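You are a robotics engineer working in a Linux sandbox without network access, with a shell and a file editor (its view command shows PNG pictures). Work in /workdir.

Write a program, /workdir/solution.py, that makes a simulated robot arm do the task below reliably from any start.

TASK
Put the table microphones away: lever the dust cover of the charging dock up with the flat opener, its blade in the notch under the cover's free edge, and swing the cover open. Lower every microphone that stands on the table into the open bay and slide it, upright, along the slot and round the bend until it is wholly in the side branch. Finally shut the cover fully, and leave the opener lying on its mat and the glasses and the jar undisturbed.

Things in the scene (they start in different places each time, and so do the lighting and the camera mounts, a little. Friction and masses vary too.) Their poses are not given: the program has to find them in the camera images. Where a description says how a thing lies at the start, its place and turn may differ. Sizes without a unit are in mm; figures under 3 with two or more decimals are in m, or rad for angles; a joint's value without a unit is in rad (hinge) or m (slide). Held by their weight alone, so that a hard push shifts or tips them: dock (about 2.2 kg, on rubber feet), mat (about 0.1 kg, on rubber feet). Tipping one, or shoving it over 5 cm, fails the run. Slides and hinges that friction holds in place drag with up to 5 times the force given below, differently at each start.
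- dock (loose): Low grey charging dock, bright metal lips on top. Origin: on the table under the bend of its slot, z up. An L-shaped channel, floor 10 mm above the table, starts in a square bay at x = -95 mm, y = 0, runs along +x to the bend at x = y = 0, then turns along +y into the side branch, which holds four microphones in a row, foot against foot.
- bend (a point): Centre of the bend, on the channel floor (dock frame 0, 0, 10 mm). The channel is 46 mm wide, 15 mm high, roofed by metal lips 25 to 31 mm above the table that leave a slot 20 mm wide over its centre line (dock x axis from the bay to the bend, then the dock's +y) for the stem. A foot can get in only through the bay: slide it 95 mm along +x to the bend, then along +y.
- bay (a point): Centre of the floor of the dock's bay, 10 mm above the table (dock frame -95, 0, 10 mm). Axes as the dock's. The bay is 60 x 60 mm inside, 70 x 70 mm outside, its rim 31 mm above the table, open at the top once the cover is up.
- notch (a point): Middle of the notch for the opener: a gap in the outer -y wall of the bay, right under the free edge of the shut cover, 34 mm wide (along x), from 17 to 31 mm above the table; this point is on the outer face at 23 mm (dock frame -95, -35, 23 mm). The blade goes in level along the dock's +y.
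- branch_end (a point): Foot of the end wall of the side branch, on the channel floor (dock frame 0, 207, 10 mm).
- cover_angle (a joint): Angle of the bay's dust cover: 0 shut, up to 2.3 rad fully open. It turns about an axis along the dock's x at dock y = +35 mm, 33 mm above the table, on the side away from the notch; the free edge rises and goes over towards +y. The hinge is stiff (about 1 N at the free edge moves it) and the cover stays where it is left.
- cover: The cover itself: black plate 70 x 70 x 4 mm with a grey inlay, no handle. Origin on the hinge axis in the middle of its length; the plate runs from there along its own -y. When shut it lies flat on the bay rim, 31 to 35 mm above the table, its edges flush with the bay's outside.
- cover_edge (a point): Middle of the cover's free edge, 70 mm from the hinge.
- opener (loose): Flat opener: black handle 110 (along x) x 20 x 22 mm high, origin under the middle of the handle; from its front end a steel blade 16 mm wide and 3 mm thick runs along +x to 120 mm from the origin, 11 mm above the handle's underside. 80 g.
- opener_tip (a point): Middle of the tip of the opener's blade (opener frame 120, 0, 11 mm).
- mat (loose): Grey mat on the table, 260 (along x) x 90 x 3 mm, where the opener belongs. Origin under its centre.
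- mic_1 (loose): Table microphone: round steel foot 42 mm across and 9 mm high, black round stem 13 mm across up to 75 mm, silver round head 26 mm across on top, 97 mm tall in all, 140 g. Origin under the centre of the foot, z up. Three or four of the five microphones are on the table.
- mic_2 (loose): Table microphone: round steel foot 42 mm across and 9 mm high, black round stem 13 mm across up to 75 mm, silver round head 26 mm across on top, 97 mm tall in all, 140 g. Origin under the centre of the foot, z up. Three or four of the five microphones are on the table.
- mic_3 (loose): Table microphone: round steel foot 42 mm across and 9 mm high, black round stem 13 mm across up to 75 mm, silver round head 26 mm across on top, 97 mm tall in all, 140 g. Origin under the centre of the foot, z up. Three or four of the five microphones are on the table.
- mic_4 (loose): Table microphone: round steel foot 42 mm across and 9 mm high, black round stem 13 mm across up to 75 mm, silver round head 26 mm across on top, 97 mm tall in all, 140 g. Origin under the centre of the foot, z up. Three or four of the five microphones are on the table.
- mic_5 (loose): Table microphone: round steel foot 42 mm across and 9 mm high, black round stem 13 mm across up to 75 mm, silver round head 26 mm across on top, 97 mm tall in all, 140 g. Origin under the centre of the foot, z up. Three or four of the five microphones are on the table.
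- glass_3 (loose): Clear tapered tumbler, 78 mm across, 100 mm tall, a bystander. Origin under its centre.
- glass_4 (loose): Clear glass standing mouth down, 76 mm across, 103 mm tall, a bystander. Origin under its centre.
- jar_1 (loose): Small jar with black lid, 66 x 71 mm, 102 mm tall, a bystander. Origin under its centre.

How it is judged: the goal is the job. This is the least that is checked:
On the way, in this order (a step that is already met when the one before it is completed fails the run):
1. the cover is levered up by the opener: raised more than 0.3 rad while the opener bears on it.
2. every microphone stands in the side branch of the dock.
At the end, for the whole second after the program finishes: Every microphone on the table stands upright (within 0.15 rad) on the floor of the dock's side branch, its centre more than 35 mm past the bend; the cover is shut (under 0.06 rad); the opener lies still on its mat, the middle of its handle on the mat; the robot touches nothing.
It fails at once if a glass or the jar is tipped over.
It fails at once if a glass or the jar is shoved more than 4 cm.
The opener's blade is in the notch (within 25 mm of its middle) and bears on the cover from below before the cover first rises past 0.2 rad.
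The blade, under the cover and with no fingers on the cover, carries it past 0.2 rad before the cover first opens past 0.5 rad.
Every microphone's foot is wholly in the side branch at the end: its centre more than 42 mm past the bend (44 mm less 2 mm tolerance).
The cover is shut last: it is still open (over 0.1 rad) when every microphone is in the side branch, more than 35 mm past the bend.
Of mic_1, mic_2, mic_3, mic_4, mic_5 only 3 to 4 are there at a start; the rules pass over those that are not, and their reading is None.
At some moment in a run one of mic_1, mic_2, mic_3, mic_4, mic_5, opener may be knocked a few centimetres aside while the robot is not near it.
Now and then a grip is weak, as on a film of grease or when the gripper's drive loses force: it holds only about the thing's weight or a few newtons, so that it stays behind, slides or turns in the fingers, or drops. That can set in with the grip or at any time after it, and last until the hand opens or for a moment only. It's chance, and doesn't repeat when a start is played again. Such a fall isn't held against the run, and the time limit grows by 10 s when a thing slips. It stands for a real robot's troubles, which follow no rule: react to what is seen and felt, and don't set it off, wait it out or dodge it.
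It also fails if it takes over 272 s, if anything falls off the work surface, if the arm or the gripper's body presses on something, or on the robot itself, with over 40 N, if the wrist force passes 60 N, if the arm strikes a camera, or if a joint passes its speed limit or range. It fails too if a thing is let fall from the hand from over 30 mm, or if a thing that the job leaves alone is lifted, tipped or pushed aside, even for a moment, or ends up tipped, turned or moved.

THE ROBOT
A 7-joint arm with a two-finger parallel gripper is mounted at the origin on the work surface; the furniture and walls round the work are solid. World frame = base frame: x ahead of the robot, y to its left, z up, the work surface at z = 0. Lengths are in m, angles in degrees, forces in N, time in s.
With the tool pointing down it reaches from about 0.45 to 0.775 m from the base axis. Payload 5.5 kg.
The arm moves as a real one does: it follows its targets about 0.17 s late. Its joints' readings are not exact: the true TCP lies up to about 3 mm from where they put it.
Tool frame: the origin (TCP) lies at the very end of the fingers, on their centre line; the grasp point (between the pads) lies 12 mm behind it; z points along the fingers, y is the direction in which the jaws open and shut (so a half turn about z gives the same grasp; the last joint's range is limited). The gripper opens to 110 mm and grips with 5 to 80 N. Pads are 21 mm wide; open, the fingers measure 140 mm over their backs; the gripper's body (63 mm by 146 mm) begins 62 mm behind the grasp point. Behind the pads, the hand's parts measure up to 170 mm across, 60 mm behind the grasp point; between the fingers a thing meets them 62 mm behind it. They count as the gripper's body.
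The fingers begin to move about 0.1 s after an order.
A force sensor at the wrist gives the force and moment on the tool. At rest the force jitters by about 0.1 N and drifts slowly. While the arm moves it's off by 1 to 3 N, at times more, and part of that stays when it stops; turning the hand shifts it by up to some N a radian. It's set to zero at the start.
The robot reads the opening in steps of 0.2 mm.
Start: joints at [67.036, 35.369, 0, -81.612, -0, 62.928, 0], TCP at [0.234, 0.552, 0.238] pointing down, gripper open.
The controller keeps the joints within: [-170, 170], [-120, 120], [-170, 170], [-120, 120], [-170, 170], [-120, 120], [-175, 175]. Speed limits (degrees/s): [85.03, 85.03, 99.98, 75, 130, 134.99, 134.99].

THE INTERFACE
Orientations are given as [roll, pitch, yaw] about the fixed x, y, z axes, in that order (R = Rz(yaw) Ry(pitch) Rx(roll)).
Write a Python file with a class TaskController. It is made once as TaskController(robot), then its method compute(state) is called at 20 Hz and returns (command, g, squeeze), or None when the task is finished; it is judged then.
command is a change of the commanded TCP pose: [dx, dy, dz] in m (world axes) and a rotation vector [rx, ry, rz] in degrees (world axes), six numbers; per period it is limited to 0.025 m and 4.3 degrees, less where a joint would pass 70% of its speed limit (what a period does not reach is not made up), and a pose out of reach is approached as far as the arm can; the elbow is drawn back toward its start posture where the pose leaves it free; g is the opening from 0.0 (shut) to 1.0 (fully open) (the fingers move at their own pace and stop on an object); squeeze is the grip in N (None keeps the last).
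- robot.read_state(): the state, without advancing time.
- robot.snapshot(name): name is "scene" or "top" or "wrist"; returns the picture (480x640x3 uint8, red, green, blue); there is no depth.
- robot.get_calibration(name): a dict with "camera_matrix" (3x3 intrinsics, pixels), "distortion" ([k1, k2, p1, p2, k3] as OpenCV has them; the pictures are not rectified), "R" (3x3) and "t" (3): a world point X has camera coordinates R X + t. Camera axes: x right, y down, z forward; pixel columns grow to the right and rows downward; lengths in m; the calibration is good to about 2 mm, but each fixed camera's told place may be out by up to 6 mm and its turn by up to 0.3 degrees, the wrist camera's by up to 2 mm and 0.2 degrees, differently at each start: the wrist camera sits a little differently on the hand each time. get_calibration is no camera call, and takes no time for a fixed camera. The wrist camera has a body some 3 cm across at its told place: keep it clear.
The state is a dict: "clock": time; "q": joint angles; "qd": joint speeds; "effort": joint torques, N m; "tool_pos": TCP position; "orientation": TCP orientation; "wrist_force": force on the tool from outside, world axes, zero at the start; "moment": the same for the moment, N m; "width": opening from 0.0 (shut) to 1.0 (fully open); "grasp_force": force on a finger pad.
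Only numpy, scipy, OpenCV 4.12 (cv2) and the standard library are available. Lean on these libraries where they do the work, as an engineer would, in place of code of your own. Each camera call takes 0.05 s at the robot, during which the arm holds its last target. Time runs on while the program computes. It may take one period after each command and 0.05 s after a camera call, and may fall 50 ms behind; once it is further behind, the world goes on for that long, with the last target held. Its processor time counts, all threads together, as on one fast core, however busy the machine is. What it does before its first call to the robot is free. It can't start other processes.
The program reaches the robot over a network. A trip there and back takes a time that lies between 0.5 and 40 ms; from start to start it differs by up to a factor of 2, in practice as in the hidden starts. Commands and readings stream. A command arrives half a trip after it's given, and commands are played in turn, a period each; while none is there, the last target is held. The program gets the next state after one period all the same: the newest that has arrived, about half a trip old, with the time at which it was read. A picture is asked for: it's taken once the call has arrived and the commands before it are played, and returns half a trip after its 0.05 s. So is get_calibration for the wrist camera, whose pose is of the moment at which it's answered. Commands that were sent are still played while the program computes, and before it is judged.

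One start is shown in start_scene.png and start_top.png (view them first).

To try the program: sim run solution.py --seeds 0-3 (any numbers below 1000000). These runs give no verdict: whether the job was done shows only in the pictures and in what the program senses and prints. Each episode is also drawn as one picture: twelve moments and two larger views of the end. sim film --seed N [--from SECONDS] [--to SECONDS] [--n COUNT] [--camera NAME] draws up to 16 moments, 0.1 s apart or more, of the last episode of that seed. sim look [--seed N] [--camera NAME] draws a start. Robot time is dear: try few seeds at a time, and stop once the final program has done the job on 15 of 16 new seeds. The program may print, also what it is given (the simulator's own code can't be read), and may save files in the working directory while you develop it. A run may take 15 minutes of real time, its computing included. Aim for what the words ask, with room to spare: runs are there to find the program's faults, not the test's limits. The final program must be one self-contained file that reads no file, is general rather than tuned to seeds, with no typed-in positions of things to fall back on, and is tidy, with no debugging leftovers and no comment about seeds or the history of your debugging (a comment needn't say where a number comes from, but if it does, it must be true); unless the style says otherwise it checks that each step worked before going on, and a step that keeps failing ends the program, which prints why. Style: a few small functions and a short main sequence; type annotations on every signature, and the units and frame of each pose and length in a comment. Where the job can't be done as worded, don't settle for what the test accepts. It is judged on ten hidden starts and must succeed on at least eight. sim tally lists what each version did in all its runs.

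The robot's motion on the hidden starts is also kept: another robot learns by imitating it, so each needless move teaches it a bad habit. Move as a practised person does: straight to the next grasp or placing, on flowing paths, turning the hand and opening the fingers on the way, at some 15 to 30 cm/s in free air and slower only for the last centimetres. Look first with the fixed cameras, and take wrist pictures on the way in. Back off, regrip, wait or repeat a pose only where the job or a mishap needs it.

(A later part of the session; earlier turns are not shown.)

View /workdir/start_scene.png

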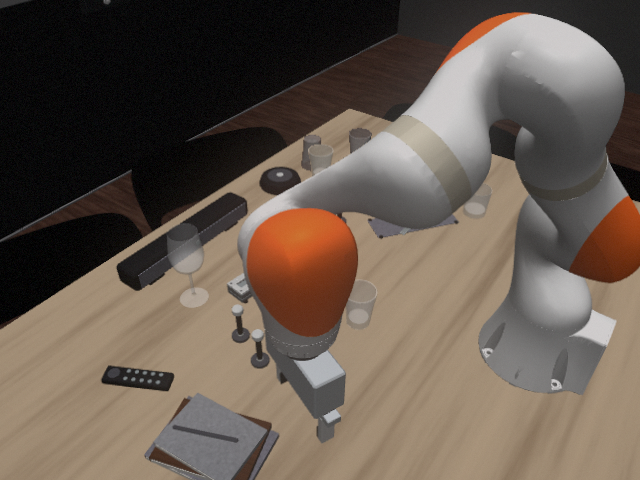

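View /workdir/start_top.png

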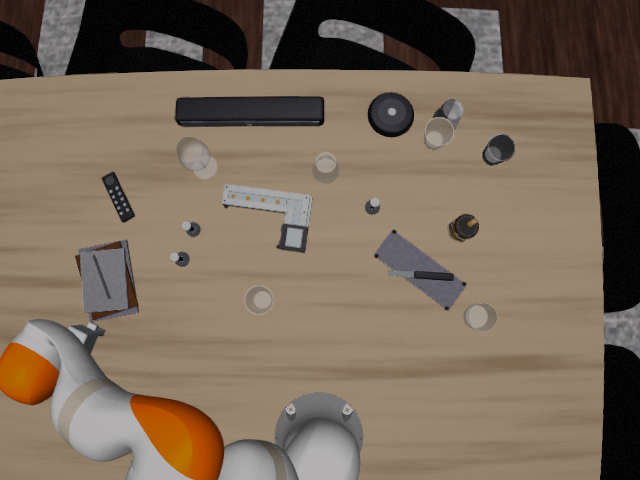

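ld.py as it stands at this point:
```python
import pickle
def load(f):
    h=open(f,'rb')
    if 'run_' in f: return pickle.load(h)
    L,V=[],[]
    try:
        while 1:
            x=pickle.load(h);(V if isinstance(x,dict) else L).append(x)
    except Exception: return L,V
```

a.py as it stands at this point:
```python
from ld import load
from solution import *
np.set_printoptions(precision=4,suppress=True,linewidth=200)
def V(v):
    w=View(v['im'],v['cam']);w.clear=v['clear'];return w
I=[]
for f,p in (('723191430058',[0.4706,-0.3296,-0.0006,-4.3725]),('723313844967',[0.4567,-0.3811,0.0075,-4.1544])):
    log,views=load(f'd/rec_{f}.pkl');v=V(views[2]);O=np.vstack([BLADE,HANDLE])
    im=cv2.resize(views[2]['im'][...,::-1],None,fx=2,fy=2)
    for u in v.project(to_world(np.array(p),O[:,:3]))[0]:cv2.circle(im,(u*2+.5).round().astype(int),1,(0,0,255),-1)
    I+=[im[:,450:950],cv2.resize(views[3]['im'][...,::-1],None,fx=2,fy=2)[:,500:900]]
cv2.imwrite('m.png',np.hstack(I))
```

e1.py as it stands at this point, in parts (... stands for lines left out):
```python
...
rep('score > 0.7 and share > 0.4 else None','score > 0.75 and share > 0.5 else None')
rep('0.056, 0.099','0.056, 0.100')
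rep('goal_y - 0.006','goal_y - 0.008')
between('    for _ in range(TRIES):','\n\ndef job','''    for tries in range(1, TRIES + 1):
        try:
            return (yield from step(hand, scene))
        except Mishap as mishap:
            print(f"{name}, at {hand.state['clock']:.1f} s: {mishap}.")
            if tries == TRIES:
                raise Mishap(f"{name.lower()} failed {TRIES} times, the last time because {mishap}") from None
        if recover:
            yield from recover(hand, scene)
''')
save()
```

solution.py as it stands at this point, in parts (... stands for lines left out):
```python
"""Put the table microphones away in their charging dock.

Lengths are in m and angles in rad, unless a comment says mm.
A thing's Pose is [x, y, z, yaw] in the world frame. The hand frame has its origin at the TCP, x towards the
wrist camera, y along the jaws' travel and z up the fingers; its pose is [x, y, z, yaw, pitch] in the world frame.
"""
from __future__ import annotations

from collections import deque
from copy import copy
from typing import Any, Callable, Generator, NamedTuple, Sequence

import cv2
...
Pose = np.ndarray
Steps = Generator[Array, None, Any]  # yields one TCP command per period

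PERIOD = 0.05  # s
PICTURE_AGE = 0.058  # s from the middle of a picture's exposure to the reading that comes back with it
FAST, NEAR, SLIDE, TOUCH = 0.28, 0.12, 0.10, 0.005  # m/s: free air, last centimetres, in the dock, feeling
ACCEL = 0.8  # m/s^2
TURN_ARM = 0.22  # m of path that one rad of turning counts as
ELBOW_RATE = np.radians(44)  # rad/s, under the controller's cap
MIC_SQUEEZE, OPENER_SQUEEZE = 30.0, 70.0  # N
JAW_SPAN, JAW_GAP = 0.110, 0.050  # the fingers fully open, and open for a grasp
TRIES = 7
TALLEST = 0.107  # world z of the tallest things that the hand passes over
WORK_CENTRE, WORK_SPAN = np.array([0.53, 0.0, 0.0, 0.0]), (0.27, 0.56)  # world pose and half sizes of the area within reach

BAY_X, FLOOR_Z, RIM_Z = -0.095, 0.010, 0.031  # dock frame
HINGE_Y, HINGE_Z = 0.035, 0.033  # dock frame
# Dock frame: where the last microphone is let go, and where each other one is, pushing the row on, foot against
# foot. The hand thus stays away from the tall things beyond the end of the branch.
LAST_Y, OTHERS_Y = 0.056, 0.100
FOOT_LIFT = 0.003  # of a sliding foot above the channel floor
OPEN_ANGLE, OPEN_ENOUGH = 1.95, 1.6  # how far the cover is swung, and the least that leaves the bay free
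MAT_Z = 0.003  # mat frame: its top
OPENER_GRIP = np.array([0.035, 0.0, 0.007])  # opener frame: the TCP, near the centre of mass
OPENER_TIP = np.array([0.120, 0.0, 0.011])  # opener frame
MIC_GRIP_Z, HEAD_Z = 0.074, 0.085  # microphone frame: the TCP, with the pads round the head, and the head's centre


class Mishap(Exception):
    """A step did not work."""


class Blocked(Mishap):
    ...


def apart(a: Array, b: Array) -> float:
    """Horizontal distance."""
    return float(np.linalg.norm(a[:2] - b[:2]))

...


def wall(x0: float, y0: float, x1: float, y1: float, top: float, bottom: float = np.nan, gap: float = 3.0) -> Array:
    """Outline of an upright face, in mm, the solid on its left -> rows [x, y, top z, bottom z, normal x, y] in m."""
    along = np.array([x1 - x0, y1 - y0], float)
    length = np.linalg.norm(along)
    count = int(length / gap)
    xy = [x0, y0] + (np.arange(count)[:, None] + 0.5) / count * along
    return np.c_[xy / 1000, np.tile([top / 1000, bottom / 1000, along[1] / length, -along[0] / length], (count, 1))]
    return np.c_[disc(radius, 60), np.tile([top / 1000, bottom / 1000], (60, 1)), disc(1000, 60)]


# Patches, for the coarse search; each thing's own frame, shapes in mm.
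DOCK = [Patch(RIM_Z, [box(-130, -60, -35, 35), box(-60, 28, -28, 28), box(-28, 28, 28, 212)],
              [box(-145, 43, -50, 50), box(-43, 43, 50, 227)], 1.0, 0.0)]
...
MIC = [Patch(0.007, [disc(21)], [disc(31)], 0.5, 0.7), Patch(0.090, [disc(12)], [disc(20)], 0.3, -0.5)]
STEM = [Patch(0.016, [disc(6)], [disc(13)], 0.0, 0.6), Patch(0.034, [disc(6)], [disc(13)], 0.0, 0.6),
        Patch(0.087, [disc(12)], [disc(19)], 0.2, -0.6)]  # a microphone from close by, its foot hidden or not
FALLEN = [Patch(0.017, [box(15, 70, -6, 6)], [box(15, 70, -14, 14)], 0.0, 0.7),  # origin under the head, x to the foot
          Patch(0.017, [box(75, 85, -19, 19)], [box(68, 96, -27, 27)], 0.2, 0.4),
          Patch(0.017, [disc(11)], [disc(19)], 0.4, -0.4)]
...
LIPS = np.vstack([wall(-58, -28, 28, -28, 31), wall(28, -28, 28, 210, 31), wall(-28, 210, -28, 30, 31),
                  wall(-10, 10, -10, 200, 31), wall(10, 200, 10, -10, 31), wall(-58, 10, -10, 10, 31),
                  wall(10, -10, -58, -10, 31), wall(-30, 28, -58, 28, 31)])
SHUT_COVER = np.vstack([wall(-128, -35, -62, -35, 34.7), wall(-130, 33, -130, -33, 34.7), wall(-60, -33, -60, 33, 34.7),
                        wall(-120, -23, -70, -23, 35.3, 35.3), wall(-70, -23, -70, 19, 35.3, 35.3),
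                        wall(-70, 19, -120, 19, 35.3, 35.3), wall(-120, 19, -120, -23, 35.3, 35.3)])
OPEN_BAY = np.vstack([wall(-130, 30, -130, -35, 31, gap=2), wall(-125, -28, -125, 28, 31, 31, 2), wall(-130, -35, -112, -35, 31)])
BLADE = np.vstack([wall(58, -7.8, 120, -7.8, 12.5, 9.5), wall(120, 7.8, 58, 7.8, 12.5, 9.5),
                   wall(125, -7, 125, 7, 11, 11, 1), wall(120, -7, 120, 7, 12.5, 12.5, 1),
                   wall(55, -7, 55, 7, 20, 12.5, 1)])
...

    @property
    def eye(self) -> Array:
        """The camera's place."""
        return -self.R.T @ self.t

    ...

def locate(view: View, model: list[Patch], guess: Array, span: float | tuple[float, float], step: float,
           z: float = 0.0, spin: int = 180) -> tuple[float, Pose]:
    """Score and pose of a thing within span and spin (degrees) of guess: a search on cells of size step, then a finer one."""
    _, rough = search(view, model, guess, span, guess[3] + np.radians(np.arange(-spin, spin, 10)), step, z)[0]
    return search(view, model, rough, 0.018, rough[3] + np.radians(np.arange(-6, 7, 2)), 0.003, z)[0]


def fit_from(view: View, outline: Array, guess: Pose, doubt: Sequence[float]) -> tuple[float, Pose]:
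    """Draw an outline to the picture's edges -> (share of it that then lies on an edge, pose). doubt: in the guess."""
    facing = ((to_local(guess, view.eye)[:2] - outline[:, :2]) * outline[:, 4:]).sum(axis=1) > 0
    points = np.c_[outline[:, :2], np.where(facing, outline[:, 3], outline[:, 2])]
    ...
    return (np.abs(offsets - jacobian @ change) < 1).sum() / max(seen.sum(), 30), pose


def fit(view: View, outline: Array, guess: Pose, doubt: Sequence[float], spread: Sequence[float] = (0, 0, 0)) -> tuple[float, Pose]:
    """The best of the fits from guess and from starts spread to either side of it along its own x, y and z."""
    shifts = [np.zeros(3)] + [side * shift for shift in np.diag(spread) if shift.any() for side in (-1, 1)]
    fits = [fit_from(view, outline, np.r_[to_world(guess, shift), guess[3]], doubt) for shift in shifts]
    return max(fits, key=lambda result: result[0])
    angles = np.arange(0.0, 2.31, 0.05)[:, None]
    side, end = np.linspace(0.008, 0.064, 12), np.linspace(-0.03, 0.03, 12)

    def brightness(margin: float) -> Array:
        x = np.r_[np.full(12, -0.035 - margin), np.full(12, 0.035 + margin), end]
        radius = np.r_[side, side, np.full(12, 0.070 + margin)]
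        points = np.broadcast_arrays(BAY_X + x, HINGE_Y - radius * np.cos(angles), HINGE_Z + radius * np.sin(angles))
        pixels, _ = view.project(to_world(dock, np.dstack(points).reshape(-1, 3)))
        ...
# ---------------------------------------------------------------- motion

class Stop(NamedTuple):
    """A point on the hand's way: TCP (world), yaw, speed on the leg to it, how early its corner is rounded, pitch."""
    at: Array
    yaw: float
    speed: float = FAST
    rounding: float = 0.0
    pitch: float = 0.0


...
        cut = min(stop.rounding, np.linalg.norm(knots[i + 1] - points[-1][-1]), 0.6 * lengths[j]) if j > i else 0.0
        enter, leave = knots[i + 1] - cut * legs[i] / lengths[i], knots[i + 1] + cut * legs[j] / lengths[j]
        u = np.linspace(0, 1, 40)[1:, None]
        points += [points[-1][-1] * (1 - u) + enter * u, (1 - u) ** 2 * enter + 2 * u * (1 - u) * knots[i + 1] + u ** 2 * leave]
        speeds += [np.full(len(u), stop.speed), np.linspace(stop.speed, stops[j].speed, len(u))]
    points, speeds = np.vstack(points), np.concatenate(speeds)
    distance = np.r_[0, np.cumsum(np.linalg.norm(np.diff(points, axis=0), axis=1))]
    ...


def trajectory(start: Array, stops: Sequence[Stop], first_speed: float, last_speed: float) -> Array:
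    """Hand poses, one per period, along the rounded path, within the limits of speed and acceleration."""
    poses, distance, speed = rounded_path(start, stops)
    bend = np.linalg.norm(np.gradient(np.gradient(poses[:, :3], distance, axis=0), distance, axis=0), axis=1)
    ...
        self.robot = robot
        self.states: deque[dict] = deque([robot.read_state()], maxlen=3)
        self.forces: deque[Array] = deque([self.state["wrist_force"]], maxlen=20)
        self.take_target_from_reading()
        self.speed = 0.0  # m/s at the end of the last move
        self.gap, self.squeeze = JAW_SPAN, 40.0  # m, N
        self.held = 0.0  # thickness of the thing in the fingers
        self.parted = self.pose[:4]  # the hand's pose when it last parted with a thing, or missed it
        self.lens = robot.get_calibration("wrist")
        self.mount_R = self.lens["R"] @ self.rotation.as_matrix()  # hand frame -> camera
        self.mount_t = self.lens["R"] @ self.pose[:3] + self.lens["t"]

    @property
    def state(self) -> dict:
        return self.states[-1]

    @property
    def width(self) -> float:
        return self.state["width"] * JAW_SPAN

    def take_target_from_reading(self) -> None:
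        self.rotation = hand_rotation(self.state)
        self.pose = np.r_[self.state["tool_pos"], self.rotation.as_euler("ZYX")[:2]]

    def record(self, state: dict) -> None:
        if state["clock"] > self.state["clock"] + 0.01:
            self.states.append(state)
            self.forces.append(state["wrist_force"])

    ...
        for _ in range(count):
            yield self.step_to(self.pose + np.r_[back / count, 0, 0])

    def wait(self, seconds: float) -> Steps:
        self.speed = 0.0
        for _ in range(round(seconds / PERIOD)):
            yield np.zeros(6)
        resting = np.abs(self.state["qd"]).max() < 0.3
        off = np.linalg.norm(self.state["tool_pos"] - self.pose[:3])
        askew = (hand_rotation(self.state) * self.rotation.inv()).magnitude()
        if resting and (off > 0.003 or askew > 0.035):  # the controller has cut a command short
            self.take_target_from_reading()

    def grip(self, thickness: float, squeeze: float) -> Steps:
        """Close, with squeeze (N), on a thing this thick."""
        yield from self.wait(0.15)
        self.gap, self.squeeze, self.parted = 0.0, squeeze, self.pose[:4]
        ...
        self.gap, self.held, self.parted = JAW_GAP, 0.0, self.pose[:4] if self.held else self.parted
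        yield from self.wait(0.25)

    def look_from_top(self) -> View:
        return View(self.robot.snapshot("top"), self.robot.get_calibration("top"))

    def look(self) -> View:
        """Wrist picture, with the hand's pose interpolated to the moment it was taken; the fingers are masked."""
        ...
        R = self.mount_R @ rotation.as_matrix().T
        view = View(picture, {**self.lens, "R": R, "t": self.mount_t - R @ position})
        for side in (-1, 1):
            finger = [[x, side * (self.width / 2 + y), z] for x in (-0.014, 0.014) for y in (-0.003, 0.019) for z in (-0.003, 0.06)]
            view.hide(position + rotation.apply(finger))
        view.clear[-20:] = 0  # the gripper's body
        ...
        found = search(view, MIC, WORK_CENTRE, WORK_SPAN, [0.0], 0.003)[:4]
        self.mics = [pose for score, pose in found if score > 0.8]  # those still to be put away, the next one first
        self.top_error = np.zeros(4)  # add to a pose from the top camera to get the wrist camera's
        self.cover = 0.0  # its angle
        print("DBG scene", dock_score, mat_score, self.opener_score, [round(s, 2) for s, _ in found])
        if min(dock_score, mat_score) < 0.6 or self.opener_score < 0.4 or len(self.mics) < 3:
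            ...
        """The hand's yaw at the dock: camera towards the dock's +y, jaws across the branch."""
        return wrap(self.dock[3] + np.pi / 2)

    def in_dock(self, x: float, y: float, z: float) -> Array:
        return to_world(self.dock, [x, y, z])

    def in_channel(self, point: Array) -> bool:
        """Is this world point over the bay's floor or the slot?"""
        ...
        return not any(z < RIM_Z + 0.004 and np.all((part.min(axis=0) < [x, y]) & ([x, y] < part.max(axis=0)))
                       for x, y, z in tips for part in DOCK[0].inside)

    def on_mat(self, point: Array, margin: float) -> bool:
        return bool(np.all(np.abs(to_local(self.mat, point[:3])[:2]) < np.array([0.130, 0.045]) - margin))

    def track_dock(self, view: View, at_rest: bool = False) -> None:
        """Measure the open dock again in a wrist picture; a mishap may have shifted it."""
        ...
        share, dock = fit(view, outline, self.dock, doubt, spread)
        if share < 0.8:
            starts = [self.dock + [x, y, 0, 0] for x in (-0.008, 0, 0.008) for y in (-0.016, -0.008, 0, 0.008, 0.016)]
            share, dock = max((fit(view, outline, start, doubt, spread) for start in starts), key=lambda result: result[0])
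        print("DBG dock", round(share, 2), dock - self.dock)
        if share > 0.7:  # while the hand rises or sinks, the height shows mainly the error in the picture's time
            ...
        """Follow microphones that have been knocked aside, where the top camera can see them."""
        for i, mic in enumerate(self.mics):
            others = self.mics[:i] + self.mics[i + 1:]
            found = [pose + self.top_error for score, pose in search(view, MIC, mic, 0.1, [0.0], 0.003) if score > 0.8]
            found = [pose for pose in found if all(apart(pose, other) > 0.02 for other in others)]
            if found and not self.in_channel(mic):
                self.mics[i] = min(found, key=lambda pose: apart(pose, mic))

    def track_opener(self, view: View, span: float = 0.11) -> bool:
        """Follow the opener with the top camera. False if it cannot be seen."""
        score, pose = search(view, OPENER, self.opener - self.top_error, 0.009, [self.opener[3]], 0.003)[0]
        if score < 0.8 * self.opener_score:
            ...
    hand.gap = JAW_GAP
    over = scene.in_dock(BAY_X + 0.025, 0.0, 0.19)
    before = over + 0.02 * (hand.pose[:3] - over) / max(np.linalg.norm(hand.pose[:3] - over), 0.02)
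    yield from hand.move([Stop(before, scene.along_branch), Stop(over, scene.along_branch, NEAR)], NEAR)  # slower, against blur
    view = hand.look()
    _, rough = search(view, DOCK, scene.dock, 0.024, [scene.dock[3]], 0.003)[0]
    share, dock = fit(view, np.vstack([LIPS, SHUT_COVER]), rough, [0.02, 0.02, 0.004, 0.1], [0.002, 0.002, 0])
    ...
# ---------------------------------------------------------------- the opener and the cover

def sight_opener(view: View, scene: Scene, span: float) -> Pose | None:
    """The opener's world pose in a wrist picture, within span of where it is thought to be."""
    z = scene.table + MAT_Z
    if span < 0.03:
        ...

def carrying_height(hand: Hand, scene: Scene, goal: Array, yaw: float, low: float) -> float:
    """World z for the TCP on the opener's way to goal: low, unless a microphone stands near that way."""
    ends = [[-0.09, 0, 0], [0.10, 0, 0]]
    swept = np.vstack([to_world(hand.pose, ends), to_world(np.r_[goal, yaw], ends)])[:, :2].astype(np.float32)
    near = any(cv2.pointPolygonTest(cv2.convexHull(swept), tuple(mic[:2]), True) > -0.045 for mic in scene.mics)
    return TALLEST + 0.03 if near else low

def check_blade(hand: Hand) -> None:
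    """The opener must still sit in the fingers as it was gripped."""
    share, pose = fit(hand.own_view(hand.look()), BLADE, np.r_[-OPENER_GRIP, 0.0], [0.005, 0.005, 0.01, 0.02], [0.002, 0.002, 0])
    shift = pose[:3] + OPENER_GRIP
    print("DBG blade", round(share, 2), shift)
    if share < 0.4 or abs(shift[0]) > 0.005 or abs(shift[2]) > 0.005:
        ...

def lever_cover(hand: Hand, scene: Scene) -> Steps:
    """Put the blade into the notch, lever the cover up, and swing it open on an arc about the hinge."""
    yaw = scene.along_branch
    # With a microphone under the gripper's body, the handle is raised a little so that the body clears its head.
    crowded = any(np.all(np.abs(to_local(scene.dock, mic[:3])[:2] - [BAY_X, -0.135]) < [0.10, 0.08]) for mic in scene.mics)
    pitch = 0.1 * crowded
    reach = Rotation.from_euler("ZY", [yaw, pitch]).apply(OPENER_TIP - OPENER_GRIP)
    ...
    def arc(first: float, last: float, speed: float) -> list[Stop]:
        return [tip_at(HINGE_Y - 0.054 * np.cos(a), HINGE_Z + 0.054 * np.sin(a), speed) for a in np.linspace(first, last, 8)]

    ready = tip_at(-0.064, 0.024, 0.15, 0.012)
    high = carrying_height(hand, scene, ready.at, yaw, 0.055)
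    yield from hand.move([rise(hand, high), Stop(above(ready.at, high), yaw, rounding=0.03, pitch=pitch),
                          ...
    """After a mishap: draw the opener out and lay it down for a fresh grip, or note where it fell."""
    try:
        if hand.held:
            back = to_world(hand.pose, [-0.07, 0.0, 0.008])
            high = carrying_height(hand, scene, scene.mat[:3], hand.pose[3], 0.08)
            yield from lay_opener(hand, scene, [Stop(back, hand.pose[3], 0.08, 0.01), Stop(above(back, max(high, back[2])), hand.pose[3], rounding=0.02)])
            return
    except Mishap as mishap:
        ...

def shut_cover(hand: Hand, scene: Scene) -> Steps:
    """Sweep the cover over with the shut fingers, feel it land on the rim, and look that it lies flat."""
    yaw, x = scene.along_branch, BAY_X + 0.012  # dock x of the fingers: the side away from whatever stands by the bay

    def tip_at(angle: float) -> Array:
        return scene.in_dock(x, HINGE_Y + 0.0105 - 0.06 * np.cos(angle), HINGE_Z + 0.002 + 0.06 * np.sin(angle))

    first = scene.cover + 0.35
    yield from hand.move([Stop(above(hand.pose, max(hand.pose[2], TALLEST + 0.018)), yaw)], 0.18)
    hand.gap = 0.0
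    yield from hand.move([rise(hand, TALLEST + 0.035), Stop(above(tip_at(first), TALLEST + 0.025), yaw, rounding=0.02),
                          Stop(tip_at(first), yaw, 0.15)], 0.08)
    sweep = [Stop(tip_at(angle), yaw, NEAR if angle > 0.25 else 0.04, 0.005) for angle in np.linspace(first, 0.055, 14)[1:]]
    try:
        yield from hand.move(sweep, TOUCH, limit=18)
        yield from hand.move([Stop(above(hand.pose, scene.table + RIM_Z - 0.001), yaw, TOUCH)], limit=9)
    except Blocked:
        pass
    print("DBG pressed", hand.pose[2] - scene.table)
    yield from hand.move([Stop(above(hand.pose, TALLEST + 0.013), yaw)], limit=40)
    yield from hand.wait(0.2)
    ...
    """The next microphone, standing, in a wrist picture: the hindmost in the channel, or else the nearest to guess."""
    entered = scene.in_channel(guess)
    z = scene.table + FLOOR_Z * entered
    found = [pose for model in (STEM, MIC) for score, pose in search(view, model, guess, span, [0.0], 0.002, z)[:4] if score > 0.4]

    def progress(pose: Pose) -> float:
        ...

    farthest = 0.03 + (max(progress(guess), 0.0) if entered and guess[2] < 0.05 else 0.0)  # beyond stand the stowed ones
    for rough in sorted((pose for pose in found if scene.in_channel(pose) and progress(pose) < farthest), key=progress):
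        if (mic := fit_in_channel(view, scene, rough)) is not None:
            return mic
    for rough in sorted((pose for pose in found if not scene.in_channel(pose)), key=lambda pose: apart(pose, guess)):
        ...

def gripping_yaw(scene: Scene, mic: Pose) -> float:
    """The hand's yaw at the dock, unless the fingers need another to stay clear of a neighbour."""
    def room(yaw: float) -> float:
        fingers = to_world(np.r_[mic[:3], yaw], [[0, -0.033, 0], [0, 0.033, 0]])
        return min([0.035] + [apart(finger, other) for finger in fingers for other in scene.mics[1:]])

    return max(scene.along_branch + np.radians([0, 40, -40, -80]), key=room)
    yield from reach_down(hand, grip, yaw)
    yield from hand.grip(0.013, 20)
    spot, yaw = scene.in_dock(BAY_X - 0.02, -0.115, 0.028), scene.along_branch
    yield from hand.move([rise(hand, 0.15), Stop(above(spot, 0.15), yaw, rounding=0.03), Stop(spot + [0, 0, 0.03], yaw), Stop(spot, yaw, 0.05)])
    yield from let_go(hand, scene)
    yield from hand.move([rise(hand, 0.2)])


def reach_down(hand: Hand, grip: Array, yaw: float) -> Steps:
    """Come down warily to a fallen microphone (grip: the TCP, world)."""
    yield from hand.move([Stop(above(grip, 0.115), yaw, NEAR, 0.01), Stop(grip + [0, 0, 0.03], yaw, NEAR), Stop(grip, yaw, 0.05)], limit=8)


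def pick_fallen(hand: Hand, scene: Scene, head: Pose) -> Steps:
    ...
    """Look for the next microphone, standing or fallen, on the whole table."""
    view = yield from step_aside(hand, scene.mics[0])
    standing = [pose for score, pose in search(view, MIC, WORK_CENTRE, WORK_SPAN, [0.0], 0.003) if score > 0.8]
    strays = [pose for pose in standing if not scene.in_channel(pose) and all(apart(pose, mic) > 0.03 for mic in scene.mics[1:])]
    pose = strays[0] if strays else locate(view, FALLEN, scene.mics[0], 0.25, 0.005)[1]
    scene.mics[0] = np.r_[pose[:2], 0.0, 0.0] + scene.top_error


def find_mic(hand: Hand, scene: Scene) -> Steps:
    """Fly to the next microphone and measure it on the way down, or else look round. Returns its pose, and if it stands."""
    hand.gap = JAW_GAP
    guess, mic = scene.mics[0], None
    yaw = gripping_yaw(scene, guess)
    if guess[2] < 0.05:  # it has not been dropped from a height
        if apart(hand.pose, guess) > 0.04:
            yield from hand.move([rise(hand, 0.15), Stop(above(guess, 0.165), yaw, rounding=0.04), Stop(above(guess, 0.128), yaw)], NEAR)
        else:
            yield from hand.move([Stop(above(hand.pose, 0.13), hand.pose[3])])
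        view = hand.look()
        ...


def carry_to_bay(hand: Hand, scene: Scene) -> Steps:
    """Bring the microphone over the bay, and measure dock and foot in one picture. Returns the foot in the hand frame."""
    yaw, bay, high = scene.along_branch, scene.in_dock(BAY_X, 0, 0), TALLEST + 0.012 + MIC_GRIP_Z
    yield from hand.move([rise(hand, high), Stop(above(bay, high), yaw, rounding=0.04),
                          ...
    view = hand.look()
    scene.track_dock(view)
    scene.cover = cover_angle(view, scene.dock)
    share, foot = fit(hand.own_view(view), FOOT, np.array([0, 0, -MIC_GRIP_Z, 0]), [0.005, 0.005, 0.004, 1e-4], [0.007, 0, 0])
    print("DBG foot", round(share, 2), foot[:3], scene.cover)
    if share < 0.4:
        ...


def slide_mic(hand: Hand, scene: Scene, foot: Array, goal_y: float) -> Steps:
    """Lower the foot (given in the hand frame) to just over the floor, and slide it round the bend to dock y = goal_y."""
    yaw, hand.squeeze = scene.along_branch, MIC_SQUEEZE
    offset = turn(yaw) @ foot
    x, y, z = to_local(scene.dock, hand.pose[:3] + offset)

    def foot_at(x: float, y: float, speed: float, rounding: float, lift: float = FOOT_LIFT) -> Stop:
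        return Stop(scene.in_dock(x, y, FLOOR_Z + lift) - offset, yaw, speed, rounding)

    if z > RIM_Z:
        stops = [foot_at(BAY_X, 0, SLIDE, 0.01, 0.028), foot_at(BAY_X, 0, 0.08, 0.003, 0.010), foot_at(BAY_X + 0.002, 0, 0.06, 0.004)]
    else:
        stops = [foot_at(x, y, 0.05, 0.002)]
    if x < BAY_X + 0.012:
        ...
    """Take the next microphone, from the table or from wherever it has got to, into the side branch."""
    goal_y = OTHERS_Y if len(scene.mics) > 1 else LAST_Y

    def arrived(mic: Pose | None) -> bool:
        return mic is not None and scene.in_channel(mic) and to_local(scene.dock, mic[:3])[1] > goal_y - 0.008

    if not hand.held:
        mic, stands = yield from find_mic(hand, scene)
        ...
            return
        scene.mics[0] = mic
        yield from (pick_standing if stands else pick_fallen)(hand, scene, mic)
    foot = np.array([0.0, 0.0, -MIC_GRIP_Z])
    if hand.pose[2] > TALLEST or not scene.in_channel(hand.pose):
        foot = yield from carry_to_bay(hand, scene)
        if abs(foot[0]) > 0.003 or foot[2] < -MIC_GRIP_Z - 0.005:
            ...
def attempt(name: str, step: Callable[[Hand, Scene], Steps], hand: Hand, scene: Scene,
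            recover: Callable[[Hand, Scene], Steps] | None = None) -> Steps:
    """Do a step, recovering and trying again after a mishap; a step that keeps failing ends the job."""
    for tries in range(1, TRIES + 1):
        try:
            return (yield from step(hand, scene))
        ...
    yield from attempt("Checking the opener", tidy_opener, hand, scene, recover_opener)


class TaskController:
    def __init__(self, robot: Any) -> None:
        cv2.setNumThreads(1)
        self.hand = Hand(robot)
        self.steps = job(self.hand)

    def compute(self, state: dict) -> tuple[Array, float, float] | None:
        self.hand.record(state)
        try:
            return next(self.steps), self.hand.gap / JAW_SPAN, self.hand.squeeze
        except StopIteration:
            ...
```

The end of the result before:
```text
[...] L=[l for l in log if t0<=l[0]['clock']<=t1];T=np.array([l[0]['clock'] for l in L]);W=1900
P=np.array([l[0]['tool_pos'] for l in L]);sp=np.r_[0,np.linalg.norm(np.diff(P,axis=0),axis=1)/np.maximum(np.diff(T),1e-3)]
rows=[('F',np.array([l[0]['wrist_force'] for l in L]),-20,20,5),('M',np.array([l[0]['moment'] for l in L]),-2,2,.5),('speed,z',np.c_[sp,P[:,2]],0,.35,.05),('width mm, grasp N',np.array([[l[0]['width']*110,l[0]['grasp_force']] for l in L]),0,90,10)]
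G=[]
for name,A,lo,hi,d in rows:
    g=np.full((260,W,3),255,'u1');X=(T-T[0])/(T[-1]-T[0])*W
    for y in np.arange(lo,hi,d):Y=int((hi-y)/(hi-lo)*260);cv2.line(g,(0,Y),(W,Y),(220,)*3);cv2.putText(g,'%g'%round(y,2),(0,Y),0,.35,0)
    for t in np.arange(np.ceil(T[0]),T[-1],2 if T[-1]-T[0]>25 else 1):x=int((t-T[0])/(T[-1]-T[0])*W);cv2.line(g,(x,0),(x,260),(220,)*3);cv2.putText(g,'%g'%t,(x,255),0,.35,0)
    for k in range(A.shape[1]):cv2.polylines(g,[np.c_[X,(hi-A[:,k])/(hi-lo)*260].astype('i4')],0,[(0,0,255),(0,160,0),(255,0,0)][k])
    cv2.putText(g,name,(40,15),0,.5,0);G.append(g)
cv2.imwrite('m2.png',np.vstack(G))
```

```bash
cd /workdir && cat > t_op.py <<'EOF'
import glob,numpy as np,types
import solution as S, v_dbg as O
from ld import load
np.set_printoptions(precision=4,suppress=True,linewidth=200)
import builtins
for f in sorted(glob.glob('d/rec_*.pkl')):
    log,views=load(f)
    T=np.array([l[0]['clock'] for l in log])
    for v in views:
        i=np.searchsorted(T,v['t']); i=min(i,len(log)-1)
        w=log[i][3]
        if 'pick_opener' in w and 'step_aside' not in w and np.linalg.norm(-v['cam']['R'].T@v['cam']['t']-log[i][0]['tool_pos'])<.3:
            p=log[i][1]; guess=np.r_[S.to_world(p,-S.OPENER_GRIP)[:2],0.003,p[3]]
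            out=[]
            for M,sp in((S,.004),(O,.003)):
                V=M.View(v['im'],v['cam']);V.clear=v['clear']
                sc,r=M.search(V,M.OPENER,guess,.024,[guess[3]],.002,.003)[0]
                sh,po=M.fit(V,np.vstack([M.BLADE,M.HANDLE]),r,[.02,.02,.004,.1],[sp,0,0]); out.append((sc,sh,po))
            print(f[-10:],'%.1f'%v['t'],'score %.2f new %.2f old %.2f'%(out[0][0],out[0][1],out[1][1]),S.to_local(out[1][2],out[0][2][:3])*1000)
        if 'lever_cover' in w and log[i][0]['tool_pos'][2]<.06 and log[i][1][2]<.045 :
            st=log[i][0]
            # mount from first wrist view pose: approximate using the state
            pass
EOF
python3 t_op.py
```

```text
226288.pkl 4.6 score 1.04 new 0.92 old 1.00 [-0.0453 -0.0035 -0.061 ]
226288.pkl 8.5 score 1.02 new 0.94 old 1.00 [0.0152 0.0008 0.0243]
226288.pkl 14.4 score 1.14 new 0.84 old 0.84 [0.8009 0.0957 1.0783]
226288.pkl 60.6 score 1.29 new 0.90 old 0.99 [-0.0106  0.0003 -0.0124]
761667.pkl 4.8 score 1.23 new 0.95 old 1.00 [-0.1925 -0.0251 -0.3514]
761667.pkl 8.8 score 0.13 new 0.21 old 0.24 [ 1.1243 -0.5004  3.8867]
761667.pkl 13.1 score 1.32 new 0.91 old 0.97 [3.8526 0.3075 5.4969]
761667.pkl 19.4 score 1.15 new 0.96 old 1.00 [-0.1937 -0.0259 -0.3531]
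761667.pkl 25.9 score 1.41 new 0.81 old 0.88 [-2.0283 -0.2093 -2.6808]
761667.pkl 32.2 score 1.16 new 0.96 old 1.00 [0.1244 0.0134 0.1656]
256082.pkl 4.6 score 1.20 new 0.78 old 0.85 [-0.0069 -0.0006 -0.0084]
759656.pkl 4.9 score 1.12 new 0.91 old 0.98 [-0.623  -0.0613 -1.0955]
759656.pkl 8.3 score 0.86 new 0.94 old 0.99 [0.2111 0.0018 0.2972]
432870.pkl 4.9 score 1.13 new 0.99 old 0.99 [0.0933 0.0073 0.1394]
522860.pkl 4.7 score 1.20 new 0.92 old 1.00 [0.0317 0.0024 0.0544]
601151.pkl 4.8 score 1.02 new 0.87 old 0.96 [-0.134  -0.015  -0.2424]
601151.pkl 10.9 score 0.94 new 0.90 old 0.95 [-0.5524 -0.0772 -1.0013]
549739.pkl 5.0 score 0.95 new 0.91 old 0.99 [ 0.0008  0.0016 -0.0047]
004583.pkl 4.8 score 1.21 new 0.80 old 0.88 [-0.0192 -0.0007 -0.0247]
425607.pkl 5.2 score 0.96 new 0.93 old 0.97 [0.0716 0.0083 0.1282]
430058.pkl 5.1 score 1.12 new 0.92 old 0.99 [4.882  0.4756 7.0565]
844967.pkl 5.2 score 1.11 new 1.00 old 1.00 [0.1373 0.0098 0.2136]
701164.pkl 4.7 score 1.16 new 0.96 old 0.97 [0.1352 0.0158 0.1691]
701164.pkl 66.9 score 1.26 new 0.99 old 0.99 [0.1308 0.0193 0.166 ]
171358.pkl 4.2 score 1.26 new 0.92 old 0.99 [-0.046  -0.0028 -0.0551]
```

```bash
cd /workdir && sed -i 's/S.to_local(out\[1\]\[2\],out\[0\]\[2\]\[:3\])\*1000)/"z new %.1f old %.1f"%(out[0][2][2]*1000,out[1][2][2]*1000))/' t_op.py && python3 t_op.py
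```

```text
226288.pkl 4.6 score 1.04 new 0.92 old 1.00 z new 1.9 old 1.9
226288.pkl 8.5 score 1.02 new 0.94 old 1.00 z new 2.1 old 2.1
226288.pkl 14.4 score 1.14 new 0.84 old 0.84 z new 1.0 old -0.1
226288.pkl 60.6 score 1.29 new 0.90 old 0.99 z new -1.6 old -1.6
761667.pkl 4.8 score 1.23 new 0.95 old 1.00 z new 2.7 old 3.0
761667.pkl 8.8 score 0.13 new 0.21 old 0.24 z new 3.4 old -0.4
761667.pkl 13.1 score 1.32 new 0.91 old 0.97 z new 2.2 old -3.3
761667.pkl 19.4 score 1.15 new 0.96 old 1.00 z new 2.4 old 2.8
761667.pkl 25.9 score 1.41 new 0.81 old 0.88 z new -8.1 old -5.5
761667.pkl 32.2 score 1.16 new 0.96 old 1.00 z new 3.2 old 3.1
256082.pkl 4.6 score 1.20 new 0.78 old 0.85 z new 1.1 old 1.1
759656.pkl 4.9 score 1.12 new 0.91 old 0.98 z new 1.6 old 2.7
759656.pkl 8.3 score 0.86 new 0.94 old 0.99 z new 2.8 old 2.5
432870.pkl 4.9 score 1.13 new 0.99 old 0.99 z new 4.8 old 4.6
522860.pkl 4.7 score 1.20 new 0.92 old 1.00 z new 3.8 old 3.8
601151.pkl 4.8 score 1.02 new 0.87 old 0.96 z new 2.2 old 2.5
601151.pkl 10.9 score 0.94 new 0.90 old 0.95 z new 1.3 old 2.3
549739.pkl 5.0 score 0.95 new 0.91 old 0.99 z new 2.7 old 2.7
004583.pkl 4.8 score 1.21 new 0.80 old 0.88 z new 2.3 old 2.3
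425607.pkl 5.2 score 0.96 new 0.93 old 0.97 z new 4.1 old 4.0
430058.pkl 5.1 score 1.12 new 0.92 old 0.99 z new 6.4 old -0.6
844967.pkl 5.2 score 1.11 new 1.00 old 1.00 z new 7.7 old 7.5
701164.pkl 4.7 score 1.16 new 0.96 old 0.97 z new 2.6 old 2.4
701164.pkl 66.9 score 1.26 new 0.99 old 0.99 z new 2.9 old 2.7
171358.pkl 4.2 score 1.26 new 0.92 old 0.99 z new 3.7 old 3.7
```

```bash
cd /workdir && cp solution.py v_dbg2.py && sed -i '/print("DBG/d' solution.py && cat > e2.py <<'EOF'
exec(open('edlib.py').read())
between('"""Put the table','from __future__','''"""Put the table microphones away in their charging dock.

Lengths are in m, angles in rad and forces in N, unless a comment says otherwise.
A thing's Pose is [x, y, z, yaw] in the world frame. The hand frame has its origin at the TCP, x towards the
wrist camera, y along the jaws' travel and z up the fingers; its pose is [x, y, z, yaw, pitch] in the world frame.
Points, heights and yaws are in the world frame wherever no other frame is named.
"""
''')
between('PERIOD = 0.05','\n\nclass Mishap','''PERIOD = 0.05  # s
PICTURE_AGE = 0.058  # s, roughly, from a wrist picture to the reading that comes back with it
FAST, NEAR, SLIDE, TOUCH = 0.28, 0.12, 0.10, 0.005  # m/s: free air, last centimetres, in the dock, feeling
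ACCEL = 0.8  # m/s^2
TURN_ARM = 0.22  # m of path that one rad of turning counts as
ELBOW_RATE = np.radians(44)  # rad/s, under the controller's cap
MIC_SQUEEZE, OPENER_SQUEEZE = 30.0, 70.0  # N
JAW_SPAN, JAW_GAP = 0.110, 0.050  # m between the fingers: fully open, and open for a grasp
TRIES = 7  # of one step, before the job is given up
TALLEST = 0.107  # m, world z of the tallest things that the hand passes over
WORK_CENTRE = np.array([0.53, 0.0, 0.0, 0.0])  # world pose of the area within reach, which is searched for the things
WORK_SPAN = (0.27, 0.56)  # m, its half sizes along world x and y

BAY_X, FLOOR_Z, RIM_Z = -0.095, 0.010, 0.031  # m, dock frame
HINGE_Y, HINGE_Z = 0.035, 0.033  # m, dock frame
# m, dock frame: where the last microphone is let go, and where each other one is, pushing the row on, foot against
# foot. The hand thus stays away from any tall thing beyond the end of the branch.
LAST_Y, OTHERS_Y = 0.056, 0.100
FOOT_LIFT = 0.003  # m, of a sliding foot above the channel floor
OPEN_ANGLE, OPEN_ENOUGH = 1.95, 1.6  # rad: how far the cover is swung, and the least that counts as open
MAT_Z = 0.003  # m, mat frame: its top
OPENER_GRIP = np.array([0.035, 0.0, 0.007])  # m, opener frame: the TCP, at the front of the handle
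OPENER_TIP = np.array([0.120, 0.0, 0.011])  # m, opener frame
MIC_GRIP_Z, HEAD_Z = 0.074, 0.085  # m, microphone frame: the TCP, with the pads round the head, and the head's centre
''')
rep('"""Horizontal distance."""','"""Horizontal distance between two world points."""')
rep('''    """Outline of an upright face, in mm, the solid on its left -> rows [x, y, top z, bottom z, normal x, y] in m."""''',
'''    """Outline of an upright face, in mm, the solid on its left -> rows [x, y, top z, bottom z, normal x, y] in m.

    A face that looks towards the camera is fitted by its bottom edge (not at all if that is nan), any other by its top.
    """''')
rep('''SHUT_COVER = np.vstack([wall(-128, -35, -62, -35, 34.7), wall(-130, 33, -130, -33, 34.7), wall(-60, -33, -60, 33, 34.7),
''','''SHUT_COVER = np.vstack([wall(-128, -35, -62, -35, 34.7), wall(-130, 33, -130, -33, 34.7),
                        wall(-60, -33, -60, 33, 34.7),
''')
rep('''wall(-125, -28, -125, 28, 31, 31, 2), wall(-130, -35''','''wall(-125, -28, -125, 28, 31, 31, 2),
                      wall(-130, -35''')
rep('''FALLEN = [Patch(0.017, [box(15, 70, -6, 6)], [box(15, 70, -14, 14)], 0.0, 0.7),  # origin under the head, x to the foot''',
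'''FALLEN = [Patch(0.017, [box(15, 70, -6, 6)], [box(15, 70, -14, 14)], 0.0, 0.7),  # origin under the head, x footwards''')
rep("# Patches, for the coarse search; each thing's own frame, shapes in mm.","# Patches, for the coarse search; each thing's own frame, heights in m, shapes in mm.")
rep('''"""The camera's place."""''','''"""The camera's place, world frame."""''')
rep('''"""Score and pose of a thing within span and spin (degrees) of guess: a search on cells of size step, then a finer one."""''',
'''"""Score and pose of a thing within span and spin (degrees) of guess: on cells of size step, then on finer ones."""''')
rep('''"""Draw an outline to the picture's edges -> (share of it that then lies on an edge, pose). doubt: in the guess."""''',
'''"""Draw an outline to the picture's edges -> (share of it that then lies on an edge, pose in the view's frame).

    doubt is the likely error of the guess in x, y, z (m) and yaw (rad).
    """''')
rep('''def fit(view: View, outline: Array, guess: Pose, doubt: Sequence[float], spread: Sequence[float] = (0, 0, 0)) -> tuple[float, Pose]:
    """The best of the fits from guess and from starts spread to either side of it along its own x, y and z."""''',
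'''def fit(view: View, outline: Array, guess: Pose, doubt: Sequence[float],
        spread: Sequence[float] = (0, 0, 0)) -> tuple[float, Pose]:
    """The best of the fits from guess and from starts spread (m) to either side of it along its own x, y and z."""''')
rep('''    def brightness(margin: float) -> Array:
''','''    def brightness(margin: float) -> Array:
        """Log brightness, for each angle, along a line this far (m) outside the cover's edges."""
''')
rep('''"""A point on the hand's way: TCP (world), yaw, speed on the leg to it, how early its corner is rounded, pitch."""
    at: Array
    yaw: float
    speed: float = FAST
    rounding: float = 0.0
    pitch: float = 0.0''','''"""A point on the hand's way."""
    at: Array  # m, the TCP, world frame
    yaw: float  # rad, world frame
    speed: float = FAST  # m/s on the leg to it
    rounding: float = 0.0  # m before it at which the way bends into the next leg
    pitch: float = 0.0  # rad''')
rep('''        points += [points[-1][-1] * (1 - u) + enter * u, (1 - u) ** 2 * enter + 2 * u * (1 - u) * knots[i + 1] + u ** 2 * leave]''',
'''        points += [points[-1][-1] * (1 - u) + enter * u,
                   (1 - u) ** 2 * enter + 2 * u * (1 - u) * knots[i + 1] + u ** 2 * leave]''')
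rep("Hand poses, one per period, along the rounded path, within the limits of speed and acceleration.","Hand poses, one per period, along the rounded path, within the limits of speed (m/s) and acceleration.")
rep('''        self.take_target_from_reading()
        self.speed = 0.0  # m/s''','''        self.take_target_from_reading()  # sets self.pose and self.rotation, the commanded hand in the world frame
        self.speed = 0.0  # m/s''')
rep("# thickness of the thing in the fingers","# m, thickness of the thing in the fingers")
rep("# the hand's pose when it last parted","# the hand's world pose when it last parted")
rep('''    def state(self) -> dict:
''','''    def state(self) -> dict:
        """The newest reading."""
''')
rep('''    def width(self) -> float:
''','''    def width(self) -> float:
        """The fingers' opening as read, m."""
''')
rep('''    def take_target_from_reading(self) -> None:
''','''    def take_target_from_reading(self) -> None:
        """Take the hand's pose as read for the commanded one."""
''')
rep('''    def record(self, state: dict) -> None:
''','''    def record(self, state: dict) -> None:
        """Keep a reading, if it is a new one."""
''')
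rep('''    def wait(self, seconds: float) -> Steps:
''','''    def wait(self, seconds: float) -> Steps:
        """Hold the target."""
''')
rep('''    def look_from_top(self) -> View:
''','''    def look_from_top(self) -> View:
        """Picture from the top camera."""
''')
rep('''on a thing this thick."""''','''on a thing this thick (m)."""''')
rep('''            finger = [[x, side * (self.width / 2 + y), z] for x in (-0.014, 0.014) for y in (-0.003, 0.019) for z in (-0.003, 0.06)]''',
'''            finger = [[x, side * (self.width / 2 + y), z]  # hand frame
                      for x in (-0.014, 0.014) for y in (-0.003, 0.019) for z in (-0.003, 0.06)]''')
rep('self.cover = 0.0  # its angle','self.cover = 0.0  # rad, its angle')
rep('''    def in_dock(self, x: float, y: float, z: float) -> Array:
''','''    def in_dock(self, x: float, y: float, z: float) -> Array:
        """A point in the dock frame -> world frame."""
''')
rep('''    def on_mat(self, point: Array, margin: float) -> bool:
''','''    def on_mat(self, point: Array, margin: float) -> bool:
        """Is this world point over the mat, by margin (m) or more?"""
''')
rep('''            share, dock = max((fit(view, outline, start, doubt, spread) for start in starts), key=lambda result: result[0])''',
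'''            fits = [fit(view, outline, start, doubt, spread) for start in starts]
            share, dock = max(fits, key=lambda result: result[0])''')
rep('''            found = [pose + self.top_error for score, pose in search(view, MIC, mic, 0.1, [0.0], 0.003) if score > 0.8]''',
'''            matches = search(view, MIC, mic, 0.1, [0.0], 0.003)
            found = [pose + self.top_error for score, pose in matches if score > 0.8]''')
rep("Follow the opener with the top camera. False","Follow the opener with the top camera, as far as span (m). False")
rep('''    yield from hand.move([Stop(before, scene.along_branch), Stop(over, scene.along_branch, NEAR)], NEAR)  # slower, against blur
''','''    yaw = scene.along_branch
    yield from hand.move([Stop(before, yaw), Stop(over, yaw, NEAR)], NEAR)  # slower for the picture, against blur
''')
rep("within span of where it is thought","within span (m) of where it is thought")
rep('''    ends = [[-0.09, 0, 0], [0.10, 0, 0]]
''','''    ends = [[-0.09, 0, 0], [0.10, 0, 0]]  # of the held opener, hand frame
''')
rep('''    share, pose = fit(hand.own_view(hand.look()), BLADE, np.r_[-OPENER_GRIP, 0.0], [0.005, 0.005, 0.01, 0.02], [0.002, 0.002, 0])
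''','''    gripped = np.r_[-OPENER_GRIP, 0.0]  # its pose in the hand frame
    share, pose = fit(hand.own_view(hand.look()), BLADE, gripped, [0.005, 0.005, 0.01, 0.02], [0.002, 0.002, 0])
''')
between('    crowded = any(','    ready = tip_at','''    places = [to_local(scene.dock, mic[:3])[:2] for mic in scene.mics]
    pitch = 0.1 * any(np.all(np.abs(place - [BAY_X, -0.135]) < [0.10, 0.08]) for place in places)
    reach = Rotation.from_euler("ZY", [yaw, pitch]).apply(OPENER_TIP - OPENER_GRIP)

    def tip_at(y: float, z: float, speed: float, rounding: float = 0.005) -> Stop:
        """The stop that has the blade's tip at this dock y and z, in line with the notch."""
        return Stop(scene.in_dock(BAY_X, y, z) - reach, yaw, speed, rounding, pitch)

    def arc(first: float, last: float, speed: float) -> list[Stop]:
        """Stops that take the blade's tip round the hinge, between these angles."""
        angles = np.linspace(first, last, 8)
        return [tip_at(HINGE_Y - 0.054 * np.cos(angle), HINGE_Z + 0.054 * np.sin(angle), speed) for angle in angles]

''')
rep('''            yield from lay_opener(hand, scene, [Stop(back, hand.pose[3], 0.08, 0.01), Stop(above(back, max(high, back[2])), hand.pose[3], rounding=0.02)])''',
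'''            leave = [Stop(back, hand.pose[3], 0.08, 0.01), Stop(above(back, max(high, back[2])), hand.pose[3], FAST, 0.02)]
            yield from lay_opener(hand, scene, leave)''')
rep('''            back = to_world(hand.pose, [-0.07, 0.0, 0.008])
            high = carrying_height(hand, scene, scene.mat[:3], hand.pose[3], 0.08)
            leave = [Stop(back, hand.pose[3], 0.08, 0.01), Stop(above(back, max(high, back[2])), hand.pose[3], FAST, 0.02)]''',
'''            back, yaw = to_world(hand.pose, [-0.07, 0.0, 0.008]), hand.pose[3]
            high = max(carrying_height(hand, scene, scene.mat[:3], yaw, 0.08), back[2])
            leave = [Stop(back, yaw, 0.08, 0.01), Stop(above(back, high), yaw, rounding=0.02)]''')
rep("  # dock x of the fingers: the side away from whatever stands by the bay","  # dock x of the fingers, clear of whatever stands beyond the bay")
rep('''    def tip_at(angle: float) -> Array:
''','''    def tip_at(angle: float) -> Array:
        """The TCP (world) on its arc about the hinge, at this angle."""
''')
rep('''    yield from hand.move([rise(hand, TALLEST + 0.035), Stop(above(tip_at(first), TALLEST + 0.025), yaw, rounding=0.02),
                          Stop(tip_at(first), yaw, 0.15)], 0.08)
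    sweep = [Stop(tip_at(angle), yaw, NEAR if angle > 0.25 else 0.04, 0.005) for angle in np.linspace(first, 0.055, 14)[1:]]
    try:
''','''    yield from hand.move([rise(hand, TALLEST + 0.035), Stop(above(tip_at(first), TALLEST + 0.025), yaw, FAST, 0.02),
                          Stop(tip_at(first), yaw, 0.15)], 0.08)
    angles = np.linspace(first, 0.055, 14)[1:]
    sweep = [Stop(tip_at(angle), yaw, NEAR if angle > 0.25 else 0.04, 0.005) for angle in angles]
    with suppress(Blocked):  # the rim is meant to stop the fingers; the picture tells whether it was the rim
''')
rep('''    except Blocked:
        pass
''','')
rep('from copy import copy\n','from contextlib import suppress\nfrom copy import copy\n')
between('    found = [pose for model in (STEM, MIC)','        if (mic := fit_in','''    matches = [match for model in (STEM, MIC) for match in search(view, model, guess, span, [0.0], 0.002, z)[:4]]
    found = [pose for score, pose in matches if score > 0.4]

    def progress(pose: Pose) -> float:
        """Dock y of a world pose."""
        return to_local(scene.dock, pose[:3])[1]

    farthest = 0.03 + (max(progress(guess), 0.0) if entered and guess[2] < 0.05 else 0.0)  # the stowed ones lie beyond
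    inside = [pose for pose in found if scene.in_channel(pose) and progress(pose) < farthest]
    for rough in sorted(inside, key=progress):
''')
rep('the stowed ones lie beyond','stowed ones stand beyond')
rep('''    def room(yaw: float) -> float:
''','''    def room(yaw: float) -> float:
        """Distance (m) from the fingers to the nearest other microphone, up to what is enough."""
''')
rep('''    yield from hand.move([rise(hand, 0.15), Stop(above(spot, 0.15), yaw, rounding=0.03), Stop(spot + [0, 0, 0.03], yaw), Stop(spot, yaw, 0.05)])''',
'''    yield from hand.move([rise(hand, 0.15), Stop(above(spot, 0.15), yaw, rounding=0.03),
                          Stop(spot + [0, 0, 0.03], yaw), Stop(spot, yaw, 0.05)])''')
rep('''Stop(grip + [0, 0, 0.03], yaw, NEAR), Stop(grip, yaw, 0.05)], limit=8)''','''Stop(grip + [0, 0, 0.03], yaw, NEAR),
                          Stop(grip, yaw, 0.05)], limit=8)''')
rep('''    strays = [pose for pose in standing if not scene.in_channel(pose) and all(''','''    strays = [pose for pose in standing
              if not scene.in_channel(pose) and all(''')
rep('''"""Fly to the next microphone and measure it on the way down, or else look round. Returns its pose, and if it stands."""''',
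'''"""Measure the next microphone on the way down to it, or else look round -> (its pose, whether it stands)."""''')
rep('''Stop(above(guess, 0.165), yaw, rounding=0.04), Stop(above(guess, 0.128), yaw)], NEAR)''','''Stop(above(guess, 0.165), yaw, rounding=0.04),
                                  Stop(above(guess, 0.128), yaw)], NEAR)''')
rep('''"""Bring the microphone over the bay, and measure dock and foot in one picture. Returns the foot in the hand frame."""''',
'''"""Bring the microphone over the bay, and measure dock and foot in one picture -> the foot in the hand frame."""''')
rep('''    share, foot = fit(hand.own_view(view), FOOT, np.array([0, 0, -MIC_GRIP_Z, 0]), [0.005''','''    hanging = np.array([0, 0, -MIC_GRIP_Z, 0])  # its pose in the hand frame, as gripped
    share, foot = fit(hand.own_view(view), FOOT, hanging, [0.005''')
rep('''"""Lower the foot (given in the hand frame) to just over the floor, and slide it round the bend to dock y = goal_y."""''',
'''"""Lower the foot (given in the hand frame) to just over the floor, and slide it round the bend to dock y goal_y."""''')
rep('''lift: float = FOOT_LIFT) -> Stop:
''','''lift: float = FOOT_LIFT) -> Stop:
        """The stop that has the foot at this dock x and y, lift (m) above the floor."""
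''')
rep('''foot_at(BAY_X, 0, 0.08, 0.003, 0.010), foot_at(BAY_X + 0.002''','''foot_at(BAY_X, 0, 0.08, 0.003, 0.010),
                 foot_at(BAY_X + 0.002''')
rep('''    def arrived(mic: Pose | None) -> bool:
''','''    def arrived(mic: Pose | None) -> bool:
        """Does it stand at its place in the branch?"""
''')
rep('''    foot = np.array([0.0, 0.0, -MIC_GRIP_Z])
''','''    foot = np.array([0.0, 0.0, -MIC_GRIP_Z])  # hand frame
''')
between('    for tries in range','\n\ndef job','''    for _ in range(TRIES):
        try:
            return (yield from step(hand, scene))
        except Mishap as mishap:
            why = str(mishap)
        print(f"{name}, at {hand.state['clock']:.1f} s: {why}.")
        if recover:
            yield from recover(hand, scene)
    raise Mishap(f"{name.lower()} failed {TRIES} times, the last time because {why}")
''')
rep('''class TaskController:
''','''class TaskController:
    """Plays the job, one command per period."""

''')
rep('''tuple[Array, float, float] | None:
''','''tuple[Array, float, float] | None:
        """The TCP's change (m and degrees, world axes), the opening (0..1) and the squeeze (N); None at the end."""
''')
save()
EOF
python3 e2.py; awk 'length>120{print FILENAME":"FNR": "$0}' solution.py; python3 -m pyflakes solution.py; python3 -c "import solution"; grep -n -i "dbg\|seed" solution.py; wc -l solution.py
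```

```text
1066 solution.py
```

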